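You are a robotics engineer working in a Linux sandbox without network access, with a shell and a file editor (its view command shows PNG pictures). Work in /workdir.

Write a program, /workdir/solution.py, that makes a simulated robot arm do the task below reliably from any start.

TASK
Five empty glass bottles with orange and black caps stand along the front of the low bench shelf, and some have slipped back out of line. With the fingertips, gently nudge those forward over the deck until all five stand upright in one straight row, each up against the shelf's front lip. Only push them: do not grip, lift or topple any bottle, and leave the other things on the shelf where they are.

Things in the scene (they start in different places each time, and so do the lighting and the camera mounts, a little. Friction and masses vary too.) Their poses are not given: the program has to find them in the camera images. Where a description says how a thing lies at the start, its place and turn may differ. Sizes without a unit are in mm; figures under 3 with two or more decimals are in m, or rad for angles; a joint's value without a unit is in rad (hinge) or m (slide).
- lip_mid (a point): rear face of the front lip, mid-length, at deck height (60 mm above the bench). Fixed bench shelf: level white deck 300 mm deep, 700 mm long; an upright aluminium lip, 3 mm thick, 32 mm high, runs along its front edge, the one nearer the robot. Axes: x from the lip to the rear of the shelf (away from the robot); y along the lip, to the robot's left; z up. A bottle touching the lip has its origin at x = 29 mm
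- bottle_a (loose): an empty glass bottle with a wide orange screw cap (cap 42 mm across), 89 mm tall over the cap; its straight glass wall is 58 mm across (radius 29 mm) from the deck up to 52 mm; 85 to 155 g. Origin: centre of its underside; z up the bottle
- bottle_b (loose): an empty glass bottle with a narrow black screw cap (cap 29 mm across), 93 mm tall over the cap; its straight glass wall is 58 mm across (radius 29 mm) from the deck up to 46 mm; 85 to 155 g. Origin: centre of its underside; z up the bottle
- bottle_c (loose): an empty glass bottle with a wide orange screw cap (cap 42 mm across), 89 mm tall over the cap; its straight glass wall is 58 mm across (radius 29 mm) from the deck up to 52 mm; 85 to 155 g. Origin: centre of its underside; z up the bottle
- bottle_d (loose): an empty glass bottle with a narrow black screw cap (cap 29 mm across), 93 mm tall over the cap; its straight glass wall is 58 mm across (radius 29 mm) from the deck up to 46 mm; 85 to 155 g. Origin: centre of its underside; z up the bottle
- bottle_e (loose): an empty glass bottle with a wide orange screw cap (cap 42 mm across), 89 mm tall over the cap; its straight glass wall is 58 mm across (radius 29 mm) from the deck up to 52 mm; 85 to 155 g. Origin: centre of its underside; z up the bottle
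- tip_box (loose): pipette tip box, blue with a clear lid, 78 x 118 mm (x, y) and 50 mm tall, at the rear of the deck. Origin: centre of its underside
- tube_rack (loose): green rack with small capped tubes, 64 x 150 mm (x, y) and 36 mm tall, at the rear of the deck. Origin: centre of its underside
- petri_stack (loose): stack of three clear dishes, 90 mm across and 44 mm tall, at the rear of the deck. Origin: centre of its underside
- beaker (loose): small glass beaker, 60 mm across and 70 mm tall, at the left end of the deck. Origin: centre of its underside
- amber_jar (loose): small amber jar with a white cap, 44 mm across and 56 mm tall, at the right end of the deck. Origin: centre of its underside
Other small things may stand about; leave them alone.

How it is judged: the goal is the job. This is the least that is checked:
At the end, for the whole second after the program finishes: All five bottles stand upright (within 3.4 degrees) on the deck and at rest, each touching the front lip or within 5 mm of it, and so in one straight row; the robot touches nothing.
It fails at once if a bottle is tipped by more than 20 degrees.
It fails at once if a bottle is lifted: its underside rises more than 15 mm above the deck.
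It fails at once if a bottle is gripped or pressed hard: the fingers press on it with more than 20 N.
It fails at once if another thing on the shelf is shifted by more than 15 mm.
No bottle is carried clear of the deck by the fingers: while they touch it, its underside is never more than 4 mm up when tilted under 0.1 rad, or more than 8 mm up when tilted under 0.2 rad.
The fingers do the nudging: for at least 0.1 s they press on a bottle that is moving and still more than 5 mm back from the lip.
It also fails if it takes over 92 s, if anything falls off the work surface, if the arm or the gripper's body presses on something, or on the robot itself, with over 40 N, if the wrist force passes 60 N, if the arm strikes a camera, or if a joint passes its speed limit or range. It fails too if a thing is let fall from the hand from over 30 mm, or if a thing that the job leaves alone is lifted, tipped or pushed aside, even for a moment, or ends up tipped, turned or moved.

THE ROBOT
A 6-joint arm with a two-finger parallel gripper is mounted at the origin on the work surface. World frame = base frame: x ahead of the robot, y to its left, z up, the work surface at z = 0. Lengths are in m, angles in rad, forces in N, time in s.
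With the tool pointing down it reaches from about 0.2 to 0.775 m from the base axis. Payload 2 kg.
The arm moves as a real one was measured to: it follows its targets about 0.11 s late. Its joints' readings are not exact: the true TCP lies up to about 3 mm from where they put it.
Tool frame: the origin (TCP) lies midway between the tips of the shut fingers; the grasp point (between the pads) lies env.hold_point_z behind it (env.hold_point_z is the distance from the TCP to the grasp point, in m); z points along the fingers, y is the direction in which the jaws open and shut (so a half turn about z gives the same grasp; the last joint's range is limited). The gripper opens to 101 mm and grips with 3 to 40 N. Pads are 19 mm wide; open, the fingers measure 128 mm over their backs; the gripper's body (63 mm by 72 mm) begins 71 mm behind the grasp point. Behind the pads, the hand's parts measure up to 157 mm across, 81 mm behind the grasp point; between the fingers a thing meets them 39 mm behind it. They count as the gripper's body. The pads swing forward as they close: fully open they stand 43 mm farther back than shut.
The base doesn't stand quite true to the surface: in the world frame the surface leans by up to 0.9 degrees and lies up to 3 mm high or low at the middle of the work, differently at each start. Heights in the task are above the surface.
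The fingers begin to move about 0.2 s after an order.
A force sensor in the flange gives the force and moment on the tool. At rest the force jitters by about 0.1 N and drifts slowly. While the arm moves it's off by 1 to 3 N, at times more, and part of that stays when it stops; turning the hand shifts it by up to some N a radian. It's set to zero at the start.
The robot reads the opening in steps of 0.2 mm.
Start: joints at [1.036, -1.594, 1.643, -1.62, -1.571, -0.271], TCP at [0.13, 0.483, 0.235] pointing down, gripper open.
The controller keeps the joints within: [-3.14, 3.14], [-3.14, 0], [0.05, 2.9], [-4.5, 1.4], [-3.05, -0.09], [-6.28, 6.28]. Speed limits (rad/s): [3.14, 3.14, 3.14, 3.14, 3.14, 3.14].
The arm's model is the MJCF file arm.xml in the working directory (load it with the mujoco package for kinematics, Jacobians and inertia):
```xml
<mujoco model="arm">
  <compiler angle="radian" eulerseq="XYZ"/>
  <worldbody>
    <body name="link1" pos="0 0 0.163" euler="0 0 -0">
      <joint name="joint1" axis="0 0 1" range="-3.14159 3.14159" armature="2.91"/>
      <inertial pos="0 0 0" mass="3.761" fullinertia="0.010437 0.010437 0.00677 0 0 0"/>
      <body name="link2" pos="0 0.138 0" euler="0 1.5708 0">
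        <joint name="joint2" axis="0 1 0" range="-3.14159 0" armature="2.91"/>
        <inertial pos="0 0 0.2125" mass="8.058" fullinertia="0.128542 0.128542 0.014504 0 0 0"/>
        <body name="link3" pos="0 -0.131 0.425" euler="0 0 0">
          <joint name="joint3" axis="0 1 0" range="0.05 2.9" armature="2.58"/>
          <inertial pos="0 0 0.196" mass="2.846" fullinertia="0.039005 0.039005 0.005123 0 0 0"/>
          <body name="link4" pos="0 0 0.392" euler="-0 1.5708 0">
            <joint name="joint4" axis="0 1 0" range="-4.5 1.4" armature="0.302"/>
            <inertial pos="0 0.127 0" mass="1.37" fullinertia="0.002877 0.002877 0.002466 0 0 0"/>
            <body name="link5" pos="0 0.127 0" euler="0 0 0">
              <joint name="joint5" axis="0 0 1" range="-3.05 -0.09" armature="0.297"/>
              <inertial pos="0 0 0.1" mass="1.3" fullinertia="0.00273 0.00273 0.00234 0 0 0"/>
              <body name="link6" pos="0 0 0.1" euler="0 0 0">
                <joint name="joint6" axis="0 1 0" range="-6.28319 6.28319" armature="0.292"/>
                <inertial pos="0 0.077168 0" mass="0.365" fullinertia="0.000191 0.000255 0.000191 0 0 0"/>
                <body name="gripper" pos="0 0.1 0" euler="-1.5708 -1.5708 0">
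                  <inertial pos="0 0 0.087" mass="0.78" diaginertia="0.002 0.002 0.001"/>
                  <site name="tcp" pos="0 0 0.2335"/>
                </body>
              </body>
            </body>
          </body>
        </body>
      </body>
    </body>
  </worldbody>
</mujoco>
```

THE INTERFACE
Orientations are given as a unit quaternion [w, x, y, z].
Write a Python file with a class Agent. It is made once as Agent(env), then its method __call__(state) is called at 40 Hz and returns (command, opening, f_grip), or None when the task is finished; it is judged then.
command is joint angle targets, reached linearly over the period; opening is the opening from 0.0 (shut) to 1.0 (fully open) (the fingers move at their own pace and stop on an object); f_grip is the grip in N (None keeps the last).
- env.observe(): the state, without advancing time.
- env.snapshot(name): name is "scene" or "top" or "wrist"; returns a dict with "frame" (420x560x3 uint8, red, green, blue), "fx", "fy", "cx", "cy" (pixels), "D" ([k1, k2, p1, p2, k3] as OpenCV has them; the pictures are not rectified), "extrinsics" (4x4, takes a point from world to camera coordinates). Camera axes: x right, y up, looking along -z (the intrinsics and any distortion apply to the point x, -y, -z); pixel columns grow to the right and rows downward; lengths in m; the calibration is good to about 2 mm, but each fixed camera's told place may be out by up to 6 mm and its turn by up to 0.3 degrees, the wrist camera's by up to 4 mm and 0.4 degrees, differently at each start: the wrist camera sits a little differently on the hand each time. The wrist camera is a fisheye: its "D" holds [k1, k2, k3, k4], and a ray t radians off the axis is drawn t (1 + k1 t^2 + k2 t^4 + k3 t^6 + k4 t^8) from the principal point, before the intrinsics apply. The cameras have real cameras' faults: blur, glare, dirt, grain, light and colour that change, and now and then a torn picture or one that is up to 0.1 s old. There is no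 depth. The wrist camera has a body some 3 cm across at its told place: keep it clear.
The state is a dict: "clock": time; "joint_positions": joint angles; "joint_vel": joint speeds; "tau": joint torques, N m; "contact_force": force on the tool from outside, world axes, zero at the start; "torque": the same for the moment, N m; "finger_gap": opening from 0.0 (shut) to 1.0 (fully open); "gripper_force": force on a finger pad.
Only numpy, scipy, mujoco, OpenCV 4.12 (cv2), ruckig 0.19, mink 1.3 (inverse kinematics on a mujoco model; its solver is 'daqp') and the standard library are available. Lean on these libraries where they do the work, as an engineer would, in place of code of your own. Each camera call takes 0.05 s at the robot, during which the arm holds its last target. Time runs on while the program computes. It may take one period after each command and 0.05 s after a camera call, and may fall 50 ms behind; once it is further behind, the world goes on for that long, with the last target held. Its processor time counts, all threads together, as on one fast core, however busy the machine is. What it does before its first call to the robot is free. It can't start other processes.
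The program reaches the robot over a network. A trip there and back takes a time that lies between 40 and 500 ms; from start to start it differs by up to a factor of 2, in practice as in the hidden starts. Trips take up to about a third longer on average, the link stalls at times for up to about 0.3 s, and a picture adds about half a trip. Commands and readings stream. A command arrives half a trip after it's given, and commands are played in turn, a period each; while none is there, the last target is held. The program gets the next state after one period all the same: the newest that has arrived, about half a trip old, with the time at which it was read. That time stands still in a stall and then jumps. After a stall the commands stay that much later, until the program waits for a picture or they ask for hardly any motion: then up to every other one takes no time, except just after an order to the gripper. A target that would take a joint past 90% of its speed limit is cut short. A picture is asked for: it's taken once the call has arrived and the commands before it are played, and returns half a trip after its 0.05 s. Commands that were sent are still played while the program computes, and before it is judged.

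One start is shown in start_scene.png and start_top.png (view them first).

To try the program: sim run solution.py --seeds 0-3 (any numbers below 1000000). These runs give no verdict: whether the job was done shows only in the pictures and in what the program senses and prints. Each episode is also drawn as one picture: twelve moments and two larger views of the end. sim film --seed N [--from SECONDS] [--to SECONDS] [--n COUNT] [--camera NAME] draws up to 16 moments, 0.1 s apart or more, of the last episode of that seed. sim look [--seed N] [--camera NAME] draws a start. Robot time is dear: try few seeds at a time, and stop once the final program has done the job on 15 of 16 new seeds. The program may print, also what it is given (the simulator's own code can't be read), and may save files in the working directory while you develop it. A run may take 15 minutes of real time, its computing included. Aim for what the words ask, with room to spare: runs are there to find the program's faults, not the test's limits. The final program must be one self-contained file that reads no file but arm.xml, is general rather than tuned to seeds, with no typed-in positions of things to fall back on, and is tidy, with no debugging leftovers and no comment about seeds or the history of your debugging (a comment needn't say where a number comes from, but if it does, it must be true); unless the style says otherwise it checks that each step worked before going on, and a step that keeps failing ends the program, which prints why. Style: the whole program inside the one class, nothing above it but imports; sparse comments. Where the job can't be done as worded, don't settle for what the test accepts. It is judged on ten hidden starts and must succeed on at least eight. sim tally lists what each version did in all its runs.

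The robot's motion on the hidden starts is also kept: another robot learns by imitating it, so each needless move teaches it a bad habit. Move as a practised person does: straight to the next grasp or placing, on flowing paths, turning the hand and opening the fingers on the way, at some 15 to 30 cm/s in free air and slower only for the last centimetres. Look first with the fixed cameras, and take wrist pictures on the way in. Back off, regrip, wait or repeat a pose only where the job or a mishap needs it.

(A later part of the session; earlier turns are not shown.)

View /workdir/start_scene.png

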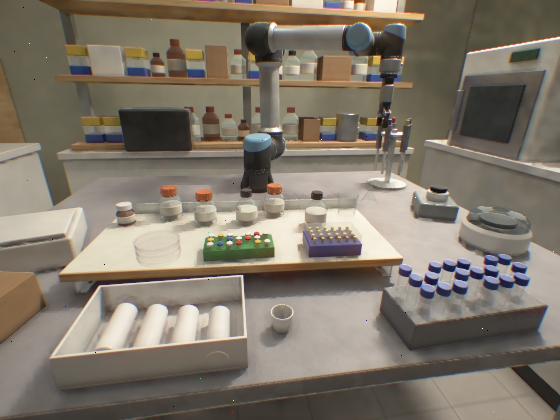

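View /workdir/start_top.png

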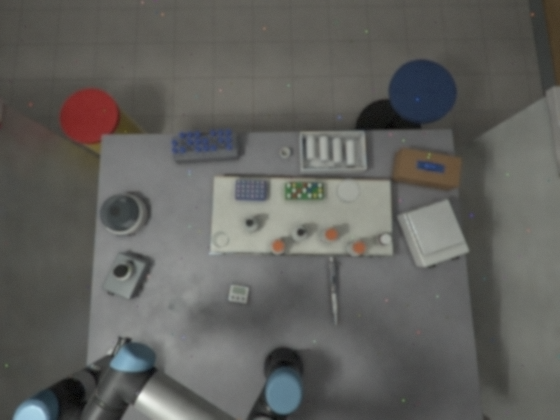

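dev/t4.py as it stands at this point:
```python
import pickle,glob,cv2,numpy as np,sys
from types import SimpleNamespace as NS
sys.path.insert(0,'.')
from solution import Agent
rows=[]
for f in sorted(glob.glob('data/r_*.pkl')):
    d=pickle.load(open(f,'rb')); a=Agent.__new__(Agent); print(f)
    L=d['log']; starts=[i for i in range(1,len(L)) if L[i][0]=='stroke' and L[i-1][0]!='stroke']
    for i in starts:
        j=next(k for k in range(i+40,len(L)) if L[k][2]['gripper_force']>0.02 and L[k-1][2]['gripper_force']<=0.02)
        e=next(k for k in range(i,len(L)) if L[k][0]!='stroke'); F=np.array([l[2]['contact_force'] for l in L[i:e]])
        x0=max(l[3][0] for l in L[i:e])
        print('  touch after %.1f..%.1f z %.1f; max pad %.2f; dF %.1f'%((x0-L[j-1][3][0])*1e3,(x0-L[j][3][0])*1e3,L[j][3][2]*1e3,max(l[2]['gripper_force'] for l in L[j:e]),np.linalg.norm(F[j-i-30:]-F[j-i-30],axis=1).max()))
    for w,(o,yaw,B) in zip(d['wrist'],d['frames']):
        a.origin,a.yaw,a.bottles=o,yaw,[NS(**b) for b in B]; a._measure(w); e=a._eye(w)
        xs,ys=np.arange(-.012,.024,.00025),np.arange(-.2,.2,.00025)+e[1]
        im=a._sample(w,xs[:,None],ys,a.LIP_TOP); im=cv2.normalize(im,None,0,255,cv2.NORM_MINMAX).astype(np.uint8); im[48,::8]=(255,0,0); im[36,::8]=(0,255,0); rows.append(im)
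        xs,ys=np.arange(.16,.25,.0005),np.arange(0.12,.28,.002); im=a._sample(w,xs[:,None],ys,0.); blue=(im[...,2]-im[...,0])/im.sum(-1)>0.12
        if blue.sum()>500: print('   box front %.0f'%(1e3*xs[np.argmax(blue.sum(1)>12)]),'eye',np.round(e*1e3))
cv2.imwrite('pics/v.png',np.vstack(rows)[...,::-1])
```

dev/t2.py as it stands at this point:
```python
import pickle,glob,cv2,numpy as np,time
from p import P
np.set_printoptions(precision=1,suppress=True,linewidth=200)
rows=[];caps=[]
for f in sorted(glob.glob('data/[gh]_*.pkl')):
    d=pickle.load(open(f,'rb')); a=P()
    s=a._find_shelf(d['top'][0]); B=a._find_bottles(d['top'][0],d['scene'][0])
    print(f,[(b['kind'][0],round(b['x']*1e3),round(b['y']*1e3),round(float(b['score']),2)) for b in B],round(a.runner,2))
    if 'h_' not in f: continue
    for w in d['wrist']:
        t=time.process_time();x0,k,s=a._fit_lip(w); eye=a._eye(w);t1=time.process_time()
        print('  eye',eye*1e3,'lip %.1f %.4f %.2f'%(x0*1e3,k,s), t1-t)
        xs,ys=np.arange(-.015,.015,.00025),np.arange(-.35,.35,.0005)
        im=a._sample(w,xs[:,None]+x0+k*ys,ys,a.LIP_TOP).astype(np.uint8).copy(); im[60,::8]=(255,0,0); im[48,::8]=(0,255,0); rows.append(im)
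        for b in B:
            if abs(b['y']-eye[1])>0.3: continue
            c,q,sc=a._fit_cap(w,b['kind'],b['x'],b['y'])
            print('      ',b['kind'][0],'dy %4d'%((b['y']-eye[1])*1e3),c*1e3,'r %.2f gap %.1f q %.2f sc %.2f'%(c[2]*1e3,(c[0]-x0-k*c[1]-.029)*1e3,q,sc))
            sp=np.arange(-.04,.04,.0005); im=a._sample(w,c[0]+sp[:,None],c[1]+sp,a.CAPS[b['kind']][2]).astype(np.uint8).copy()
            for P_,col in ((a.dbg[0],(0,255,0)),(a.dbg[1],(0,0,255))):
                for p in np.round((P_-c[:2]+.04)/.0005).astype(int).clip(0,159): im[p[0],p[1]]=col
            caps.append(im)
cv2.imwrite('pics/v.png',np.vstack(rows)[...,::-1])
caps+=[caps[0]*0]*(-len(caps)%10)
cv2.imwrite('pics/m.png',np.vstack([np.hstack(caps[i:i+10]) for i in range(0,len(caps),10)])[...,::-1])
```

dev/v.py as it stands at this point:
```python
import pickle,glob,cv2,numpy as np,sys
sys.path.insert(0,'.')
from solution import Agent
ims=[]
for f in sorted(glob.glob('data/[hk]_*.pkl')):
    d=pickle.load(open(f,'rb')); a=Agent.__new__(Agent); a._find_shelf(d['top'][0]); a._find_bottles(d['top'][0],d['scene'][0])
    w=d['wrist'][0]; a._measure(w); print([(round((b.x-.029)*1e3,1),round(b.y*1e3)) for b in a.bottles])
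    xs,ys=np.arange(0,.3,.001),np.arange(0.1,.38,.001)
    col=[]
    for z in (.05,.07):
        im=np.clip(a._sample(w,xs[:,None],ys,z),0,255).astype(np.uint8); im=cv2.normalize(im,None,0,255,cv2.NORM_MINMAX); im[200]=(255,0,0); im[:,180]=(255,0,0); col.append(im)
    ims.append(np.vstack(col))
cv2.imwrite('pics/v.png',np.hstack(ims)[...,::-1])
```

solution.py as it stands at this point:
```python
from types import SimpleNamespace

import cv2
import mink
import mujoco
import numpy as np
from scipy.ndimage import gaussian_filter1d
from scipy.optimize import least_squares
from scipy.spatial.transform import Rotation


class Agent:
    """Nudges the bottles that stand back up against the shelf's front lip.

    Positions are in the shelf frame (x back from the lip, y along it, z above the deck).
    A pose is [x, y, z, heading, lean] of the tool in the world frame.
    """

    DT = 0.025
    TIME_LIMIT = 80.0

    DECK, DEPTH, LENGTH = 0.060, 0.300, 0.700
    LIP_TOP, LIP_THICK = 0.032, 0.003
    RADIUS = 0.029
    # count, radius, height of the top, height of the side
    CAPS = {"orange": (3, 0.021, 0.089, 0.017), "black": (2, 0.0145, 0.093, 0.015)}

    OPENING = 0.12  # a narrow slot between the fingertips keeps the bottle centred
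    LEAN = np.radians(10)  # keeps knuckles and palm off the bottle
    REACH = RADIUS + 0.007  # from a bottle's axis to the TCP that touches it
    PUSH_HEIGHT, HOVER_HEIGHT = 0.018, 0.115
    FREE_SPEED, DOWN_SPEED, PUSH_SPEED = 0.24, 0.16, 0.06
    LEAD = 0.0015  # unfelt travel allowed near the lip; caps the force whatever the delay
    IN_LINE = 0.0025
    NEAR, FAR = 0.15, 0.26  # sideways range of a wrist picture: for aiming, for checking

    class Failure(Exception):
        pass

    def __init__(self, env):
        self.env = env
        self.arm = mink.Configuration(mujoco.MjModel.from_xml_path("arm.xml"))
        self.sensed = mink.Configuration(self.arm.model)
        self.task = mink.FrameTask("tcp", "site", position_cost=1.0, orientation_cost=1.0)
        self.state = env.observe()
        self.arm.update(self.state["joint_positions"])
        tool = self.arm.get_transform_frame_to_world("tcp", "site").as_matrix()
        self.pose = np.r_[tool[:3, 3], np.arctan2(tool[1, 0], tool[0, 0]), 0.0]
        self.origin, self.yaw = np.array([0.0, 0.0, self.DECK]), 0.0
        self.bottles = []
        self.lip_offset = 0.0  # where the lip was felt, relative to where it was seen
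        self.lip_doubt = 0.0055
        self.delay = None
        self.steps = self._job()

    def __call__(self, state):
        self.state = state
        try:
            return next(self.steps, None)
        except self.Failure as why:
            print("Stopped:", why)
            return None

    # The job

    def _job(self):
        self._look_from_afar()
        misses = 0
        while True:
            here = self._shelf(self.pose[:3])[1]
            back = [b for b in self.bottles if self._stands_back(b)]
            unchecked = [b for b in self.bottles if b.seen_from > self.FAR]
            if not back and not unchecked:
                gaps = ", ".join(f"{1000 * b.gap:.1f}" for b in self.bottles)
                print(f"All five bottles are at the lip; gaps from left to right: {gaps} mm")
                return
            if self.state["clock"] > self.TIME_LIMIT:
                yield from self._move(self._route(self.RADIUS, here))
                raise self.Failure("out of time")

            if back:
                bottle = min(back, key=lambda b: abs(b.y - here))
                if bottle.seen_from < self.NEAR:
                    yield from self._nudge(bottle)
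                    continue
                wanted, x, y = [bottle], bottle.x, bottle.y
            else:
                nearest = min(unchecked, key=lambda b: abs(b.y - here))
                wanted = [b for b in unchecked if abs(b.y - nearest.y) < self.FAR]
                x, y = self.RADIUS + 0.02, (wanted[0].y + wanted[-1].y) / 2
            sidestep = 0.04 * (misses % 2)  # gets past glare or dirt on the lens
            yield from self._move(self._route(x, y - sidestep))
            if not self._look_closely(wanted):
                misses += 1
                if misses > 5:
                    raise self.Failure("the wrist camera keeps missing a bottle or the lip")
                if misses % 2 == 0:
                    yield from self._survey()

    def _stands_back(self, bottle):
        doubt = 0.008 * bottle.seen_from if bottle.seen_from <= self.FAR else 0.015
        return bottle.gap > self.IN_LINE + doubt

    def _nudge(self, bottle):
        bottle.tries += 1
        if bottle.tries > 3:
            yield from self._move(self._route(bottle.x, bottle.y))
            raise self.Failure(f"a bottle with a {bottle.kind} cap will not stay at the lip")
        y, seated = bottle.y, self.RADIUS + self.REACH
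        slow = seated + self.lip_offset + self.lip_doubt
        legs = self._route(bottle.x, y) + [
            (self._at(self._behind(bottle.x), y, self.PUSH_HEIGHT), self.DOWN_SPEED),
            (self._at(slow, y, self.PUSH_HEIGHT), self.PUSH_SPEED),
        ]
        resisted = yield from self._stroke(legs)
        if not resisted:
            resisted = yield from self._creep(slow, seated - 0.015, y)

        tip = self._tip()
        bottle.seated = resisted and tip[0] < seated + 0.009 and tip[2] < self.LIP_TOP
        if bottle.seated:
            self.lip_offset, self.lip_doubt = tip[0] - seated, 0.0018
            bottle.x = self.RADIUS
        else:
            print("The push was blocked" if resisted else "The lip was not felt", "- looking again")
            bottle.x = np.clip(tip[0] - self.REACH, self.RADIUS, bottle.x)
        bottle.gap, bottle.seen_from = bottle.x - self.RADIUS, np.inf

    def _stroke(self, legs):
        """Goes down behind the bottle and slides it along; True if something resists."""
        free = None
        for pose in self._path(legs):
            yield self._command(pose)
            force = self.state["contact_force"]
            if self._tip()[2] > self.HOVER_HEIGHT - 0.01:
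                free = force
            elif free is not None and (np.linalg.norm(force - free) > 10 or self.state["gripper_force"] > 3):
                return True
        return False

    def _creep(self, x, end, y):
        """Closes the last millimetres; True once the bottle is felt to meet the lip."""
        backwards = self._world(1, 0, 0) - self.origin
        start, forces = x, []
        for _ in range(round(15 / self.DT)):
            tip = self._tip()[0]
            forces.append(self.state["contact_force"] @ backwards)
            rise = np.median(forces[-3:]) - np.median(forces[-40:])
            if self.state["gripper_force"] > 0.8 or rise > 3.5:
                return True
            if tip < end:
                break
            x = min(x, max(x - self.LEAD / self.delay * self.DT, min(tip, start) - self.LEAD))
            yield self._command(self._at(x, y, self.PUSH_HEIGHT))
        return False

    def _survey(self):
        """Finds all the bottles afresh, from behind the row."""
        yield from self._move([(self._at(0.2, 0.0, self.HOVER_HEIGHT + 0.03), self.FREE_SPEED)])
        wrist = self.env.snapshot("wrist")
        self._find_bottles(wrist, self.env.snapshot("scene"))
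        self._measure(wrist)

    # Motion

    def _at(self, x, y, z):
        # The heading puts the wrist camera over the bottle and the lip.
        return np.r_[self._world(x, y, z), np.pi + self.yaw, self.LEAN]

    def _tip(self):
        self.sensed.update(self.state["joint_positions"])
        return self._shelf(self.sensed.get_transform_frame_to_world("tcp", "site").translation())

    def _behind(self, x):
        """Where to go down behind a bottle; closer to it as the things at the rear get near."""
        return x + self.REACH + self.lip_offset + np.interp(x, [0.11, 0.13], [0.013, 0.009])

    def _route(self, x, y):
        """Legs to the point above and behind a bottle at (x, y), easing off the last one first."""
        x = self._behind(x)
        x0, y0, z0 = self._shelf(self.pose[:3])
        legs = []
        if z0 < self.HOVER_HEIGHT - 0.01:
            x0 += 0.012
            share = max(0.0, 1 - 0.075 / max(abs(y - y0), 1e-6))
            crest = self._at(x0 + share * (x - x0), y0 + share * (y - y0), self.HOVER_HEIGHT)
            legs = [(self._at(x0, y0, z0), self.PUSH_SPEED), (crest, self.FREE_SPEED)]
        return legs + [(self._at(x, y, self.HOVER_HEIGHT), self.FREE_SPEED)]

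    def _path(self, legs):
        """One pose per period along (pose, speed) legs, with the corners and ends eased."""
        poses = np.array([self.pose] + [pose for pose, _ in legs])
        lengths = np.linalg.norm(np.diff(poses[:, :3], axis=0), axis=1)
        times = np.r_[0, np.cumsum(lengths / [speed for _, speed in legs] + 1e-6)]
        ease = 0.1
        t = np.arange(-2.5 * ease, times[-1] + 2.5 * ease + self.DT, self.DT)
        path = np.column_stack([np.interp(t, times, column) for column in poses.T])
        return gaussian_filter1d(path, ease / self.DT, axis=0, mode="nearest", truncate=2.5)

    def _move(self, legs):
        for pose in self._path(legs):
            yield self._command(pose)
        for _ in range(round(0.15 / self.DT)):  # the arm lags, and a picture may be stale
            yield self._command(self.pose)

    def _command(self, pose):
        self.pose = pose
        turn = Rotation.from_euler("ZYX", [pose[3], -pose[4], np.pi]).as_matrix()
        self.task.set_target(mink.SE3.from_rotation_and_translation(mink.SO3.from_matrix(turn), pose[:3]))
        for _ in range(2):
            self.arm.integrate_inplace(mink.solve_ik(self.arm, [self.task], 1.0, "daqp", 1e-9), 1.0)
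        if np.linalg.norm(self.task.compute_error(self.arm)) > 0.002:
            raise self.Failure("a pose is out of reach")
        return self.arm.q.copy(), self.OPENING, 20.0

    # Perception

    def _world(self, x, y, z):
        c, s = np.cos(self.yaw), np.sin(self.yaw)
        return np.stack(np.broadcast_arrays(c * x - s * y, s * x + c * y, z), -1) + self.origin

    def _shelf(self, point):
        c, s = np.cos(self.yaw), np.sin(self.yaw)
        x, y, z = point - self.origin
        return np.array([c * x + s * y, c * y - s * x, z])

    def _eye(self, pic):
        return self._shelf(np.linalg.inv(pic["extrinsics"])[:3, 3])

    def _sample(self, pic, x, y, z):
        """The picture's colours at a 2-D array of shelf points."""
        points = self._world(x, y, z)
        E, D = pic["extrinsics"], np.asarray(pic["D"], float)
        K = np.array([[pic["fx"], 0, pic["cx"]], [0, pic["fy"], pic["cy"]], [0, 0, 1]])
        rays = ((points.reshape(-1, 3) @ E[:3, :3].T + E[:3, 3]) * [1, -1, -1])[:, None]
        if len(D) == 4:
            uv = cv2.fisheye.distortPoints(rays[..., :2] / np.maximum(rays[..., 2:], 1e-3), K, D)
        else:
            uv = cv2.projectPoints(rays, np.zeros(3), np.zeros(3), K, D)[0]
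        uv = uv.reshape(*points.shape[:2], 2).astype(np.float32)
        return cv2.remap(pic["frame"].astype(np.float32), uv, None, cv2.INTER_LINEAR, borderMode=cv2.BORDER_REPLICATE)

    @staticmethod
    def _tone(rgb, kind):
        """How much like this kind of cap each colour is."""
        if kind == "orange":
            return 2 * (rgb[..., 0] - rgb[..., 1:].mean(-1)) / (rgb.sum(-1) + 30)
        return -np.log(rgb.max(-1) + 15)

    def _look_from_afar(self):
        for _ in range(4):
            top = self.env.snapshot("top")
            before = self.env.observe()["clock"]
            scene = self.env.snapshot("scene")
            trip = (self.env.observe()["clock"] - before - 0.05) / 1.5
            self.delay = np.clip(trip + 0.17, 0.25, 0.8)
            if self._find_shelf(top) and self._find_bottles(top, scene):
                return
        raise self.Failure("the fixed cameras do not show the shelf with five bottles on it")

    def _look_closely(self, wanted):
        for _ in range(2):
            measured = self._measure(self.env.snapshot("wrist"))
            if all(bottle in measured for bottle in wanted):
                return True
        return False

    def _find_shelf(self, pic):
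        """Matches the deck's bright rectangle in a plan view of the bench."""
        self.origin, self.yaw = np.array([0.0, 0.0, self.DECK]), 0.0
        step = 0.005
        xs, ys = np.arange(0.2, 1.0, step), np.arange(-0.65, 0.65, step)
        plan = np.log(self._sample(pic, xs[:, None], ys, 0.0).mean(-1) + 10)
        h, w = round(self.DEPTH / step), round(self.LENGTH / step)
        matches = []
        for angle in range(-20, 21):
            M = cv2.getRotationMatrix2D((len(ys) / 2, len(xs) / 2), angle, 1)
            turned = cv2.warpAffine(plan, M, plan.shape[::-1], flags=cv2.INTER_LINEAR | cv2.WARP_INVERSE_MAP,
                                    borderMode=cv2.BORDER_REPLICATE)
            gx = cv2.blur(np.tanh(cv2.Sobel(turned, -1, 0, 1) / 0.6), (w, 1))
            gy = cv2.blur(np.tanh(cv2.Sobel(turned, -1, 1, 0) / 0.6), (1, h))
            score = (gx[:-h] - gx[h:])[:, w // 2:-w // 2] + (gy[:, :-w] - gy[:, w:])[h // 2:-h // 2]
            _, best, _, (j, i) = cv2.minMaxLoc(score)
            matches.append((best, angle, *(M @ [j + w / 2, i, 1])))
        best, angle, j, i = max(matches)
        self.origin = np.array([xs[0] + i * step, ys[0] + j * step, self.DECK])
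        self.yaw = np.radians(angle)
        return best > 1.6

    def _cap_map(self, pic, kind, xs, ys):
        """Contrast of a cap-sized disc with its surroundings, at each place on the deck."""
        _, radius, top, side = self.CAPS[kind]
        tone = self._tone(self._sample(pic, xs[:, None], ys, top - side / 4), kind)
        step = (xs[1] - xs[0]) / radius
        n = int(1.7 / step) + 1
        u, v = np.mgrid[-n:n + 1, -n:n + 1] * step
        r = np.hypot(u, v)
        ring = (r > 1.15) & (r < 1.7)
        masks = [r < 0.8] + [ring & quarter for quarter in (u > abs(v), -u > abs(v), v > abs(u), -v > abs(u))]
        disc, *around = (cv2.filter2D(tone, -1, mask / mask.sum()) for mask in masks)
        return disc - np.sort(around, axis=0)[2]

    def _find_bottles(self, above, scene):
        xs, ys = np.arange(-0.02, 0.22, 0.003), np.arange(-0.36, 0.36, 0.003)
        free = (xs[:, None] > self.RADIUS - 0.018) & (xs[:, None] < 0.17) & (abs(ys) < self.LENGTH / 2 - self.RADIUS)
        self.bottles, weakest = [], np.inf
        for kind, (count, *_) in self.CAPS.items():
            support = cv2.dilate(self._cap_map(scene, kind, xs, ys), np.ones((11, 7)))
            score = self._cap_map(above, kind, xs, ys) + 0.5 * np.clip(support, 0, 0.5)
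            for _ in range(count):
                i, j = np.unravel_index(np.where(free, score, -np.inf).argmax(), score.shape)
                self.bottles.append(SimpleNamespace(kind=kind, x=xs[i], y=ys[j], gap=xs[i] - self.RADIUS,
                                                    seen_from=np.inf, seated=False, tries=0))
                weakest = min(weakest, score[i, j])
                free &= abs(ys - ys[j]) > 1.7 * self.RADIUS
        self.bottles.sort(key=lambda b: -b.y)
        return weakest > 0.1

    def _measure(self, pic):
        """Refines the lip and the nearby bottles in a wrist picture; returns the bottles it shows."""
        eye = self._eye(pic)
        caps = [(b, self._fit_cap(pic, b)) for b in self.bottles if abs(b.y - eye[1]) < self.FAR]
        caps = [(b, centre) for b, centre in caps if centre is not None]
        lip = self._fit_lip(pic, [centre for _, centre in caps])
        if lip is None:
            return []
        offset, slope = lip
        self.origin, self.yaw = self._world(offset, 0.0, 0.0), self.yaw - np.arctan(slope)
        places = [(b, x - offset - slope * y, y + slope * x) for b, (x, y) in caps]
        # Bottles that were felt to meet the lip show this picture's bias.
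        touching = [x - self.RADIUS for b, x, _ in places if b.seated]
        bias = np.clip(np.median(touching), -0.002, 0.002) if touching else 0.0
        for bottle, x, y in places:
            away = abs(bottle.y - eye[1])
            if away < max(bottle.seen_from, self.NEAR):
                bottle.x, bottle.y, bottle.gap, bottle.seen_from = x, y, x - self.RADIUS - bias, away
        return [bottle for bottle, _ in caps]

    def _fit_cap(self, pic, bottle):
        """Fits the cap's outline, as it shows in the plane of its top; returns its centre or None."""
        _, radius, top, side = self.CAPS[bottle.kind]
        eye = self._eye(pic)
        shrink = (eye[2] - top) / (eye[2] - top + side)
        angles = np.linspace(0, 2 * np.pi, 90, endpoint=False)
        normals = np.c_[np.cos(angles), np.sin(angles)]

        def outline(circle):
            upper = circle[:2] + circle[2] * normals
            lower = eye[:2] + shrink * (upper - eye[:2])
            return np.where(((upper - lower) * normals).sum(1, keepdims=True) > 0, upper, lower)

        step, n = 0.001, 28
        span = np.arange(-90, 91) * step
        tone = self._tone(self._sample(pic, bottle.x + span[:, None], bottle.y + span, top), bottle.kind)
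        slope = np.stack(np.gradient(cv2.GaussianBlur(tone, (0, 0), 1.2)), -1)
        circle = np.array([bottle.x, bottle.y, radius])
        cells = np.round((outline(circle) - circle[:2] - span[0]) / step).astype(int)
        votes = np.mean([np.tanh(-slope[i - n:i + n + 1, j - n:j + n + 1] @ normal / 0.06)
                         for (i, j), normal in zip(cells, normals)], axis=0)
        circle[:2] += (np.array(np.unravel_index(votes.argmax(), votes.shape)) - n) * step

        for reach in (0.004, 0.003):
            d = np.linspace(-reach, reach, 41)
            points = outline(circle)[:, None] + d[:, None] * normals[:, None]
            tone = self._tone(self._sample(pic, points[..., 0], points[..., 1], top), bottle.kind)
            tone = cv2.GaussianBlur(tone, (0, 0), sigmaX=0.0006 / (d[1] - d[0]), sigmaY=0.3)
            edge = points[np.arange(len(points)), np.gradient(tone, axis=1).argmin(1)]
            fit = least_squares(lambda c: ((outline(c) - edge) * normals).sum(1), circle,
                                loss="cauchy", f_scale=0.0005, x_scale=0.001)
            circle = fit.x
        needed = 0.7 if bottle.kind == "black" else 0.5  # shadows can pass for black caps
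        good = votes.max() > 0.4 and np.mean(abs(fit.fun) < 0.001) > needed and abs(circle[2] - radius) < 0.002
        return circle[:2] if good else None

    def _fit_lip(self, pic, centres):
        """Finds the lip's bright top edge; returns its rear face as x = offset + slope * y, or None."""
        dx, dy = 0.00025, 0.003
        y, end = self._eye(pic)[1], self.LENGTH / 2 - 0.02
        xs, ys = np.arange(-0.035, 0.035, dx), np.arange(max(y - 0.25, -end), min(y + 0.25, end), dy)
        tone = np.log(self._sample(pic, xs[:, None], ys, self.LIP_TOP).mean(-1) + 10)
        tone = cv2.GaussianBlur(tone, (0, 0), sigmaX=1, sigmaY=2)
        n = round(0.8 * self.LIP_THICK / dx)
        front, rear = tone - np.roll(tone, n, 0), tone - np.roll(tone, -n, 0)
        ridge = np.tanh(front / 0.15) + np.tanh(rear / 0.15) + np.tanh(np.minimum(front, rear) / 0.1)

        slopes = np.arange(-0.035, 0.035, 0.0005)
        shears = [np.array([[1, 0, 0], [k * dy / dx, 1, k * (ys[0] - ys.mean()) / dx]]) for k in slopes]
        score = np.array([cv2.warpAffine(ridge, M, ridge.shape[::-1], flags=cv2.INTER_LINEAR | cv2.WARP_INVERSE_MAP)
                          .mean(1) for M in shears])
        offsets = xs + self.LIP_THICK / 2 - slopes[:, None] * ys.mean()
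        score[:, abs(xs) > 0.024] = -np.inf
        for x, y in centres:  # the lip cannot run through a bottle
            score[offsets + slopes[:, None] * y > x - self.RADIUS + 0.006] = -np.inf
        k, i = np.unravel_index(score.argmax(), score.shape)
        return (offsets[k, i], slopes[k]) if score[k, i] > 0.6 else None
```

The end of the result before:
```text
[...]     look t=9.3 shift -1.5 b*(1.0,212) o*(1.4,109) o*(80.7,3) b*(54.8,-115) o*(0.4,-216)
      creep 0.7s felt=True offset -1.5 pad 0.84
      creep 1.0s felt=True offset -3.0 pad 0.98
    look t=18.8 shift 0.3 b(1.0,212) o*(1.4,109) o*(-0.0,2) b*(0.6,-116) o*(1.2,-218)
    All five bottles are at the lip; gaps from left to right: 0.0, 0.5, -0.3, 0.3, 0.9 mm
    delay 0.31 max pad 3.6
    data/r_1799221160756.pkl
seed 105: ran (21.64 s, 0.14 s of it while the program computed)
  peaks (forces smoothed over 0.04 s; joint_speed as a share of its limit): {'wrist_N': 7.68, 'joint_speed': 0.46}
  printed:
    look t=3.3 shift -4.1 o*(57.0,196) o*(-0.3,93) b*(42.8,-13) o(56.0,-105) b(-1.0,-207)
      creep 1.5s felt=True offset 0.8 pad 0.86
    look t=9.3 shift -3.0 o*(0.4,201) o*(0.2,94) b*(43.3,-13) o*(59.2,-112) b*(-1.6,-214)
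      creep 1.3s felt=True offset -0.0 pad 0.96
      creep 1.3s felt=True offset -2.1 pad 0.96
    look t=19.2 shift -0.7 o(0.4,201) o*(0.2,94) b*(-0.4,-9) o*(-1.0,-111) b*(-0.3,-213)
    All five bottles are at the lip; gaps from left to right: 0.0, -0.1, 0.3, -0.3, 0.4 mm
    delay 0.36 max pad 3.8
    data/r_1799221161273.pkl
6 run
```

```bash
cd /workdir; cat > dev/t7.py <<'E'
import pickle,glob,cv2,numpy as np,sys
from types import SimpleNamespace as NS
src=open('solution.py').read().replace("        good = votes","        self.q=(votes.max(),np.mean(abs(fit.fun)<0.001),(circle[2]-radius)*1e3); self.e=edge; self.o=outline(circle)\n        good = votes")
exec(src); caps=[]
for f in sorted(glob.glob('data/r_*.pkl')):
    d=pickle.load(open(f,'rb')); a=Agent.__new__(Agent)
    for w,(o,yaw,B) in zip(d['wrist'],d['frames']):
        a.origin,a.yaw,a.bottles=o,yaw,[NS(**b) for b in B]; e=a._eye(w)
        for b in a.bottles:
            if abs(b.y-e[1])<.26:
                c=a._fit_cap(w,b)
                if c is None or a.q[1]<(.8 if b.kind=='black' else .6):
                    print(f,b.kind,np.round(a.q,2),c); sp=np.arange(-.04,.04,.00025); im=a._sample(w,b.x+sp[:,None],b.y+sp,a.CAPS[b.kind][2]).astype(np.uint8)
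                    for P_,col in ((a.e,(0,255,0)),(a.o,(0,0,255))):
                        for p in np.round((P_-[b.x,b.y]+.04)/.00025).astype(int).clip(0,319): im[p[0]:p[0]+2,p[1]:p[1]+2]=col
                    caps.append(im)
if caps: cv2.imwrite('pics/m.png',np.hstack(caps[:6])[...,::-1])
E
python dev/t7.py
cat > dev/t8.py <<'E'
import pickle,glob,cv2,numpy as np,sys
sys.path.insert(0,'.')
from solution import Agent
rows=[]
for f in sorted(glob.glob('data/r_*.pkl'))[int(sys.argv[1]):int(sys.argv[2])]:
    d=pickle.load(open(f,'rb')); a=Agent.__new__(Agent); a.origin,a.yaw=d['origin'],d['yaw']; L=d['log']
    z=np.array([l[3][2] for l in L]); pad=np.array([l[2]['gripper_force'] for l in L])
    on=[i for i in range(40,len(L)) if pad[i]>.02 and pad[i-20:i].max()<=.02]
    print(f,'highest tip with pad contact %.1f'%(z[pad>.02].max()*1e3),'clearance',[round((max(l[3][0] for l in L[i-30:i])-L[i][3][0])*1e3,1) for i in on])
    c=lambda p:cv2.resize(p['frame'][150:290,70:490],None,fx=1.6,fy=1.6,interpolation=cv2.INTER_CUBIC)
    xs,ys=np.arange(-.04,.184,.001),np.arange(-.3,.3,.001)
    rows.append(np.hstack([c(d['scene'][0]),c(d['scene'][-1]),a._sample(d['wrist'][-1],xs[:224,None],ys,.032).astype(np.uint8)]))
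cv2.imwrite('pics/v.png',np.vstack(rows)[...,::-1])
E
python dev/t8.py 0 6
```

View /workdir/pics/m.png

View /workdir/pics/v.png

```text
data/r_1799221134332.pkl black [ 0.93  0.83 -2.1 ] None
data/r_1799221134332.pkl black [ 0.93  0.86 -2.14] None
data/r_1799221130330.pkl highest tip with pad contact 19.3 clearance [np.float64(13.5), np.float64(10.8), np.float64(7.9)]
data/r_1799221130354.pkl highest tip with pad contact 18.4 clearance [np.float64(13.9), np.float64(13.3), np.float64(11.5)]
data/r_1799221133797.pkl highest tip with pad contact 18.3 clearance [np.float64(13.4), np.float64(16.6), np.float64(11.7)]
data/r_1799221134332.pkl highest tip with pad contact 18.5 clearance [np.float64(13.4), np.float64(11.3), np.float64(10.5)]
data/r_1799221160756.pkl highest tip with pad contact 18.3 clearance [np.float64(14.9), np.float64(16.6), np.float64(20.0)]
data/r_1799221161273.pkl highest tip with pad contact 18.3 clearance [np.float64(13.2), np.float64(23.0), np.float64(13.3)]
```

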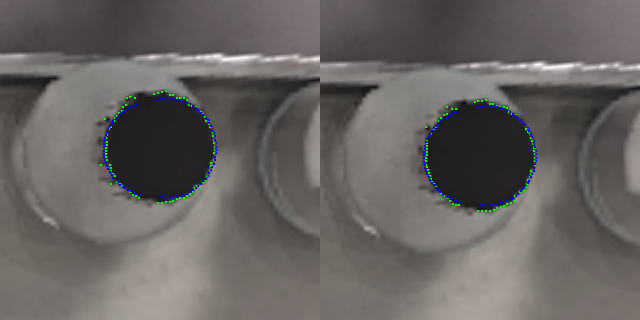

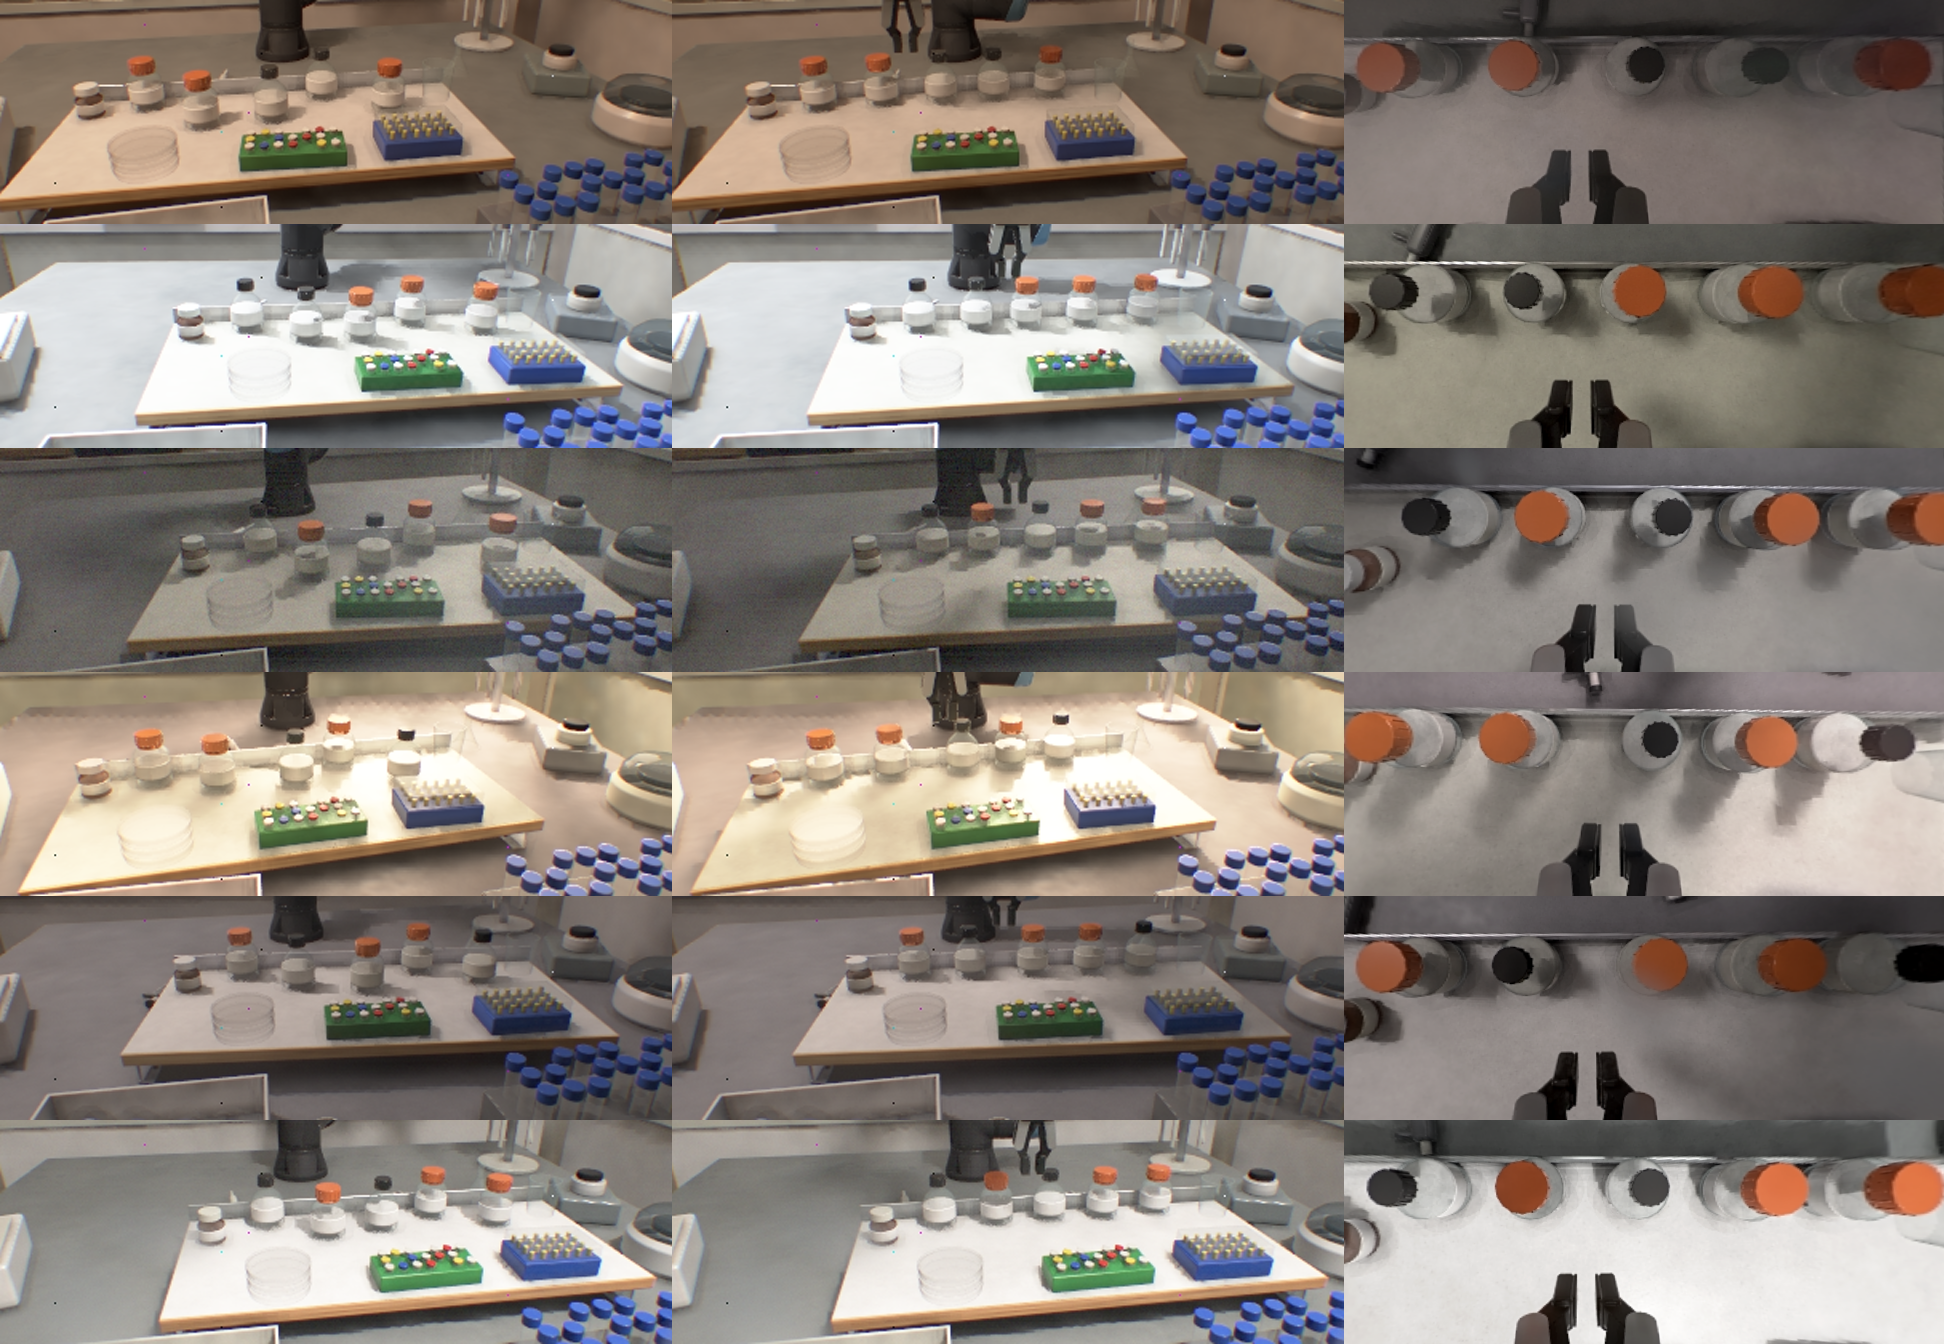

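```bash
cd /workdir; sed -i 's/abs(circle\[2\] - radius) < 0.002/abs(circle[2] - radius) < 0.0032/' solution.py
python - <<'E'
s=open('solution.py').read()
a='''        self.lip_doubt = 0.0055
'''
assert a in s
s=s.replace(a,'''        self.lip_doubt = 0.0055  # how far short of that the slow approach begins
''')
s=s.replace("{1000 * b.gap:.1f}","{1000 * b.gap:.1f}")
open('solution.py','w').write(s)
E
sed -n 1,215p solution.py; awk 'length>120' solution.py; sim run solution.py --seeds 200-207
```

```text
from types import SimpleNamespace

import cv2
import mink
import mujoco
import numpy as np
from scipy.ndimage import gaussian_filter1d
from scipy.optimize import least_squares
from scipy.spatial.transform import Rotation


class Agent:
    """Nudges the bottles that stand back up against the shelf's front lip.

    Positions are in the shelf frame (x back from the lip, y along it, z above the deck).
    A pose is [x, y, z, heading, lean] of the tool in the world frame.
    """

    DT = 0.025
    TIME_LIMIT = 80.0

    DECK, DEPTH, LENGTH = 0.060, 0.300, 0.700
    LIP_TOP, LIP_THICK = 0.032, 0.003
    RADIUS = 0.029
    # count, radius, height of the top, height of the side
    CAPS = {"orange": (3, 0.021, 0.089, 0.017), "black": (2, 0.0145, 0.093, 0.015)}

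    OPENING = 0.12  # a narrow slot between the fingertips keeps the bottle centred
    LEAN = np.radians(10)  # keeps knuckles and palm off the bottle
    REACH = RADIUS + 0.007  # from a bottle's axis to the TCP that touches it
    PUSH_HEIGHT, HOVER_HEIGHT = 0.018, 0.115
    FREE_SPEED, DOWN_SPEED, PUSH_SPEED = 0.24, 0.16, 0.06
    LEAD = 0.0015  # unfelt travel allowed near the lip; caps the force whatever the delay
    IN_LINE = 0.0025
    NEAR, FAR = 0.15, 0.26  # sideways range of a wrist picture: for aiming, for checking

    class Failure(Exception):
        pass

    def __init__(self, env):
        self.env = env
        self.arm = mink.Configuration(mujoco.MjModel.from_xml_path("arm.xml"))
        self.sensed = mink.Configuration(self.arm.model)
        self.task = mink.FrameTask("tcp", "site", position_cost=1.0, orientation_cost=1.0)
        self.state = env.observe()
        self.arm.update(self.state["joint_positions"])
        tool = self.arm.get_transform_frame_to_world("tcp", "site").as_matrix()
        self.pose = np.r_[tool[:3, 3], np.arctan2(tool[1, 0], tool[0, 0]), 0.0]
        self.origin, self.yaw = np.array([0.0, 0.0, self.DECK]), 0.0
        self.bottles = []
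        self.lip_offset = 0.0  # where the lip was felt, relative to where it was seen
        self.lip_doubt = 0.0055  # how far short of that the slow approach begins
        self.delay = None
        self.steps = self._job()

    def __call__(self, state):
        self.state = state
        try:
            return next(self.steps, None)
        except self.Failure as why:
            print("Stopped:", why)
            return None

    # The job

    def _job(self):
        self._look_from_afar()
        misses = 0
        while True:
            here = self._shelf(self.pose[:3])[1]
            back = [b for b in self.bottles if self._stands_back(b)]
            unchecked = [b for b in self.bottles if b.seen_from > self.FAR]
            if not back and not unchecked:
                gaps = ", ".join(f"{1000 * b.gap:.1f}" for b in self.bottles)
                print(f"All five bottles are at the lip; gaps from left to right: {gaps} mm")
                return
            if self.state["clock"] > self.TIME_LIMIT:
                yield from self._move(self._route(self.RADIUS, here))
                raise self.Failure("out of time")

            if back:
                bottle = min(back, key=lambda b: abs(b.y - here))
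                if bottle.seen_from < self.NEAR:
                    yield from self._nudge(bottle)
                    continue
                wanted, x, y = [bottle], bottle.x, bottle.y
            else:
                nearest = min(unchecked, key=lambda b: abs(b.y - here))
                wanted = [b for b in unchecked if abs(b.y - nearest.y) < self.FAR]
                x, y = self.RADIUS + 0.02, (wanted[0].y + wanted[-1].y) / 2
            sidestep = 0.04 * (misses % 2)  # gets past glare or dirt on the lens
            yield from self._move(self._route(x, y - sidestep))
            if not self._look_closely(wanted):
                misses += 1
                if misses > 5:
                    raise self.Failure("the wrist camera keeps missing a bottle or the lip")
                if misses % 2 == 0:
                    yield from self._survey()

    def _stands_back(self, bottle):
        doubt = 0.008 * bottle.seen_from if bottle.seen_from <= self.FAR else 0.015
        return bottle.gap > self.IN_LINE + doubt

    def _nudge(self, bottle):
        bottle.tries += 1
        if bottle.tries > 3:
            yield from self._move(self._route(bottle.x, bottle.y))
            raise self.Failure(f"a bottle with a {bottle.kind} cap will not stay at the lip")
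        y, seated = bottle.y, self.RADIUS + self.REACH
        slow = seated + self.lip_offset + self.lip_doubt
        legs = self._route(bottle.x, y) + [
            (self._at(self._behind(bottle.x), y, self.PUSH_HEIGHT), self.DOWN_SPEED),
            (self._at(slow, y, self.PUSH_HEIGHT), self.PUSH_SPEED),
        ]
        resisted = yield from self._stroke(legs)
        if not resisted:
            resisted = yield from self._creep(slow, seated - 0.015, y)

        tip = self._tip()
        bottle.seated = resisted and tip[0] < seated + 0.009 and tip[2] < self.LIP_TOP
        if bottle.seated:
            self.lip_offset, self.lip_doubt = tip[0] - seated, 0.0018
            bottle.x = self.RADIUS
        else:
            print("The push was blocked" if resisted else "The lip was not felt", "- looking again")
            bottle.x = np.clip(tip[0] - self.REACH, self.RADIUS, bottle.x)
        bottle.gap, bottle.seen_from = bottle.x - self.RADIUS, np.inf

    def _stroke(self, legs):
        """Goes down behind the bottle and slides it along; True if something resists."""
        free = None
        for pose in self._path(legs):
            yield self._command(pose)
            force = self.state["contact_force"]
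            if self._tip()[2] > self.HOVER_HEIGHT - 0.01:
                free = force
            elif free is not None and (np.linalg.norm(force - free) > 10 or self.state["gripper_force"] > 3):
                return True
        return False

    def _creep(self, x, end, y):
        """Closes the last millimetres; True once the bottle is felt to meet the lip."""
        backwards = self._world(1, 0, 0) - self.origin
        start, forces = x, []
        for _ in range(round(15 / self.DT)):
            tip = self._tip()[0]
            forces.append(self.state["contact_force"] @ backwards)
            rise = np.median(forces[-3:]) - np.median(forces[-40:])
            if self.state["gripper_force"] > 0.8 or rise > 3.5:
                return True
            if tip < end:
                break
            x = min(x, max(x - self.LEAD / self.delay * self.DT, min(tip, start) - self.LEAD))
            yield self._command(self._at(x, y, self.PUSH_HEIGHT))
        return False

    def _survey(self):
        """Finds all the bottles afresh, from behind the row."""
        yield from self._move([(self._at(0.2, 0.0, self.HOVER_HEIGHT + 0.03), self.FREE_SPEED)])
        wrist = self.env.snapshot("wrist")
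        self._find_bottles(wrist, self.env.snapshot("scene"))
        self._measure(wrist)

    # Motion

    def _at(self, x, y, z):
        # The heading puts the wrist camera over the bottle and the lip.
        return np.r_[self._world(x, y, z), np.pi + self.yaw, self.LEAN]

    def _tip(self):
        self.sensed.update(self.state["joint_positions"])
        return self._shelf(self.sensed.get_transform_frame_to_world("tcp", "site").translation())

    def _behind(self, x):
        """Where to go down behind a bottle; closer to it as the things at the rear get near."""
        return x + self.REACH + self.lip_offset + np.interp(x, [0.11, 0.13], [0.013, 0.009])

    def _route(self, x, y):
        """Legs to the point above and behind a bottle at (x, y), easing off the last one first."""
        x = self._behind(x)
        x0, y0, z0 = self._shelf(self.pose[:3])
        legs = []
        if z0 < self.HOVER_HEIGHT - 0.01:
            x0 += 0.012
            share = max(0.0, 1 - 0.075 / max(abs(y - y0), 1e-6))
            crest = self._at(x0 + share * (x - x0), y0 + share * (y - y0), self.HOVER_HEIGHT)
            legs = [(self._at(x0, y0, z0), self.PUSH_SPEED), (crest, self.FREE_SPEED)]
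        return legs + [(self._at(x, y, self.HOVER_HEIGHT), self.FREE_SPEED)]

    def _path(self, legs):
        """One pose per period along (pose, speed) legs, with the corners and ends eased."""
        poses = np.array([self.pose] + [pose for pose, _ in legs])
        lengths = np.linalg.norm(np.diff(poses[:, :3], axis=0), axis=1)
        times = np.r_[0, np.cumsum(lengths / [speed for _, speed in legs] + 1e-6)]
        ease = 0.1
        t = np.arange(-2.5 * ease, times[-1] + 2.5 * ease + self.DT, self.DT)
        path = np.column_stack([np.interp(t, times, column) for column in poses.T])
        return gaussian_filter1d(path, ease / self.DT, axis=0, mode="nearest", truncate=2.5)

    def _move(self, legs):
        for pose in self._path(legs):
            yield self._command(pose)
        for _ in range(round(0.15 / self.DT)):  # the arm lags, and a picture may be stale
            yield self._command(self.pose)

    def _command(self, pose):
        self.pose = pose
        turn = Rotation.from_euler("ZYX", [pose[3], -pose[4], np.pi]).as_matrix()
        self.task.set_target(mink.SE3.from_rotation_and_translation(mink.SO3.from_matrix(turn), pose[:3]))
        for _ in range(2):
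            self.arm.integrate_inplace(mink.solve_ik(self.arm, [self.task], 1.0, "daqp", 1e-9), 1.0)
        if np.linalg.norm(self.task.compute_error(self.arm)) > 0.002:
            raise self.Failure("a pose is out of reach")
        return self.arm.q.copy(), self.OPENING, 20.0

seed 200: ran (19.92 s, 0.17 s of it while the program computed)
  peaks (forces smoothed over 0.04 s; joint_speed as a share of its limit): {'wrist_N': 7.23, 'joint_speed': 0.44}
  printed:
    All five bottles are at the lip; gaps from left to right: -0.8, -1.8, -2.3, -3.0, -2.5 mm
seed 201: ran (21.77 s, 0.12 s of it while the program computed)
  peaks (forces smoothed over 0.04 s; joint_speed as a share of its limit): {'wrist_N': 7.34, 'joint_speed': 0.44}
  printed:
    All five bottles are at the lip; gaps from left to right: 0.0, 0.8, 0.5, -0.5, 0.8 mm
seed 202: ran (21.85 s, 0.12 s of it while the program computed)
  peaks (forces smoothed over 0.04 s; joint_speed as a share of its limit): {'wrist_N': 7.67, 'joint_speed': 0.46}
  printed:
    All five bottles are at the lip; gaps from left to right: 0.0, 0.7, 0.0, -0.2, -0.3 mm
seed 203: ran (20.88 s, 0.16 s of it while the program computed)
  peaks (forces smoothed over 0.04 s; joint_speed as a share of its limit): {'wrist_N': 7.26, 'joint_speed': 0.45}
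  printed:
    All five bottles are at the lip; gaps from left to right: 0.0, 0.6, 0.1, -0.1, 1.7 mm
seed 204: ran (20.24 s, 0.1 s of it while the program computed)
  peaks (forces smoothed over 0.04 s; joint_speed as a share of its limit): {'wrist_N': 7.27, 'joint_speed': 0.46}
  printed:
    All five bottles are at the lip; gaps from left to right: 0.0, 1.1, 0.0, -0.6, -0.1 mm
seed 205: ran (21.64 s, 0.1 s of it while the program computed)
  peaks (forces smoothed over 0.04 s; joint_speed as a share of its limit): {'wrist_N': 7.56, 'joint_speed': 0.41}
  printed:
    All five bottles are at the lip; gaps from left to right: 0.0, -0.1, 0.0, -0.5, -0.5 mm
seed 206: ran (22.9 s, 0.09 s of it while the program computed)
  peaks (forces smoothed over 0.04 s; joint_speed as a share of its limit): {'wrist_N': 7.15, 'joint_speed': 0.43}
  printed:
    All five bottles are at the lip; gaps from left to right: 0.0, 0.1, -0.7, -0.2, 1.7 mm
seed 207: ran (20.65 s, 0.09 s of it while the program computed)
  peaks (forces smoothed over 0.04 s; joint_speed as a share of its limit): {'wrist_N': 7.52, 'joint_speed': 0.46}
  printed:
    All five bottles are at the lip; gaps from left to right: 0.0, 0.6, 0.0, -0.1, -0.1 mm
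seed 200 drawn, picture: /workdir/pics/film_29_200.png
seed 201 drawn, picture: /workdir/pics/film_29_201.png
seed 202 drawn, picture: /workdir/pics/film_29_202.png
seed 203 drawn, picture: /workdir/pics/film_29_203.png
seed 204 drawn, picture: /workdir/pics/film_29_204.png
seed 205 drawn, picture: /workdir/pics/film_29_205.png
seed 206 drawn, picture: /workdir/pics/film_29_206.png
seed 207 drawn, picture: /workdir/pics/film_29_207.png
8 run
```

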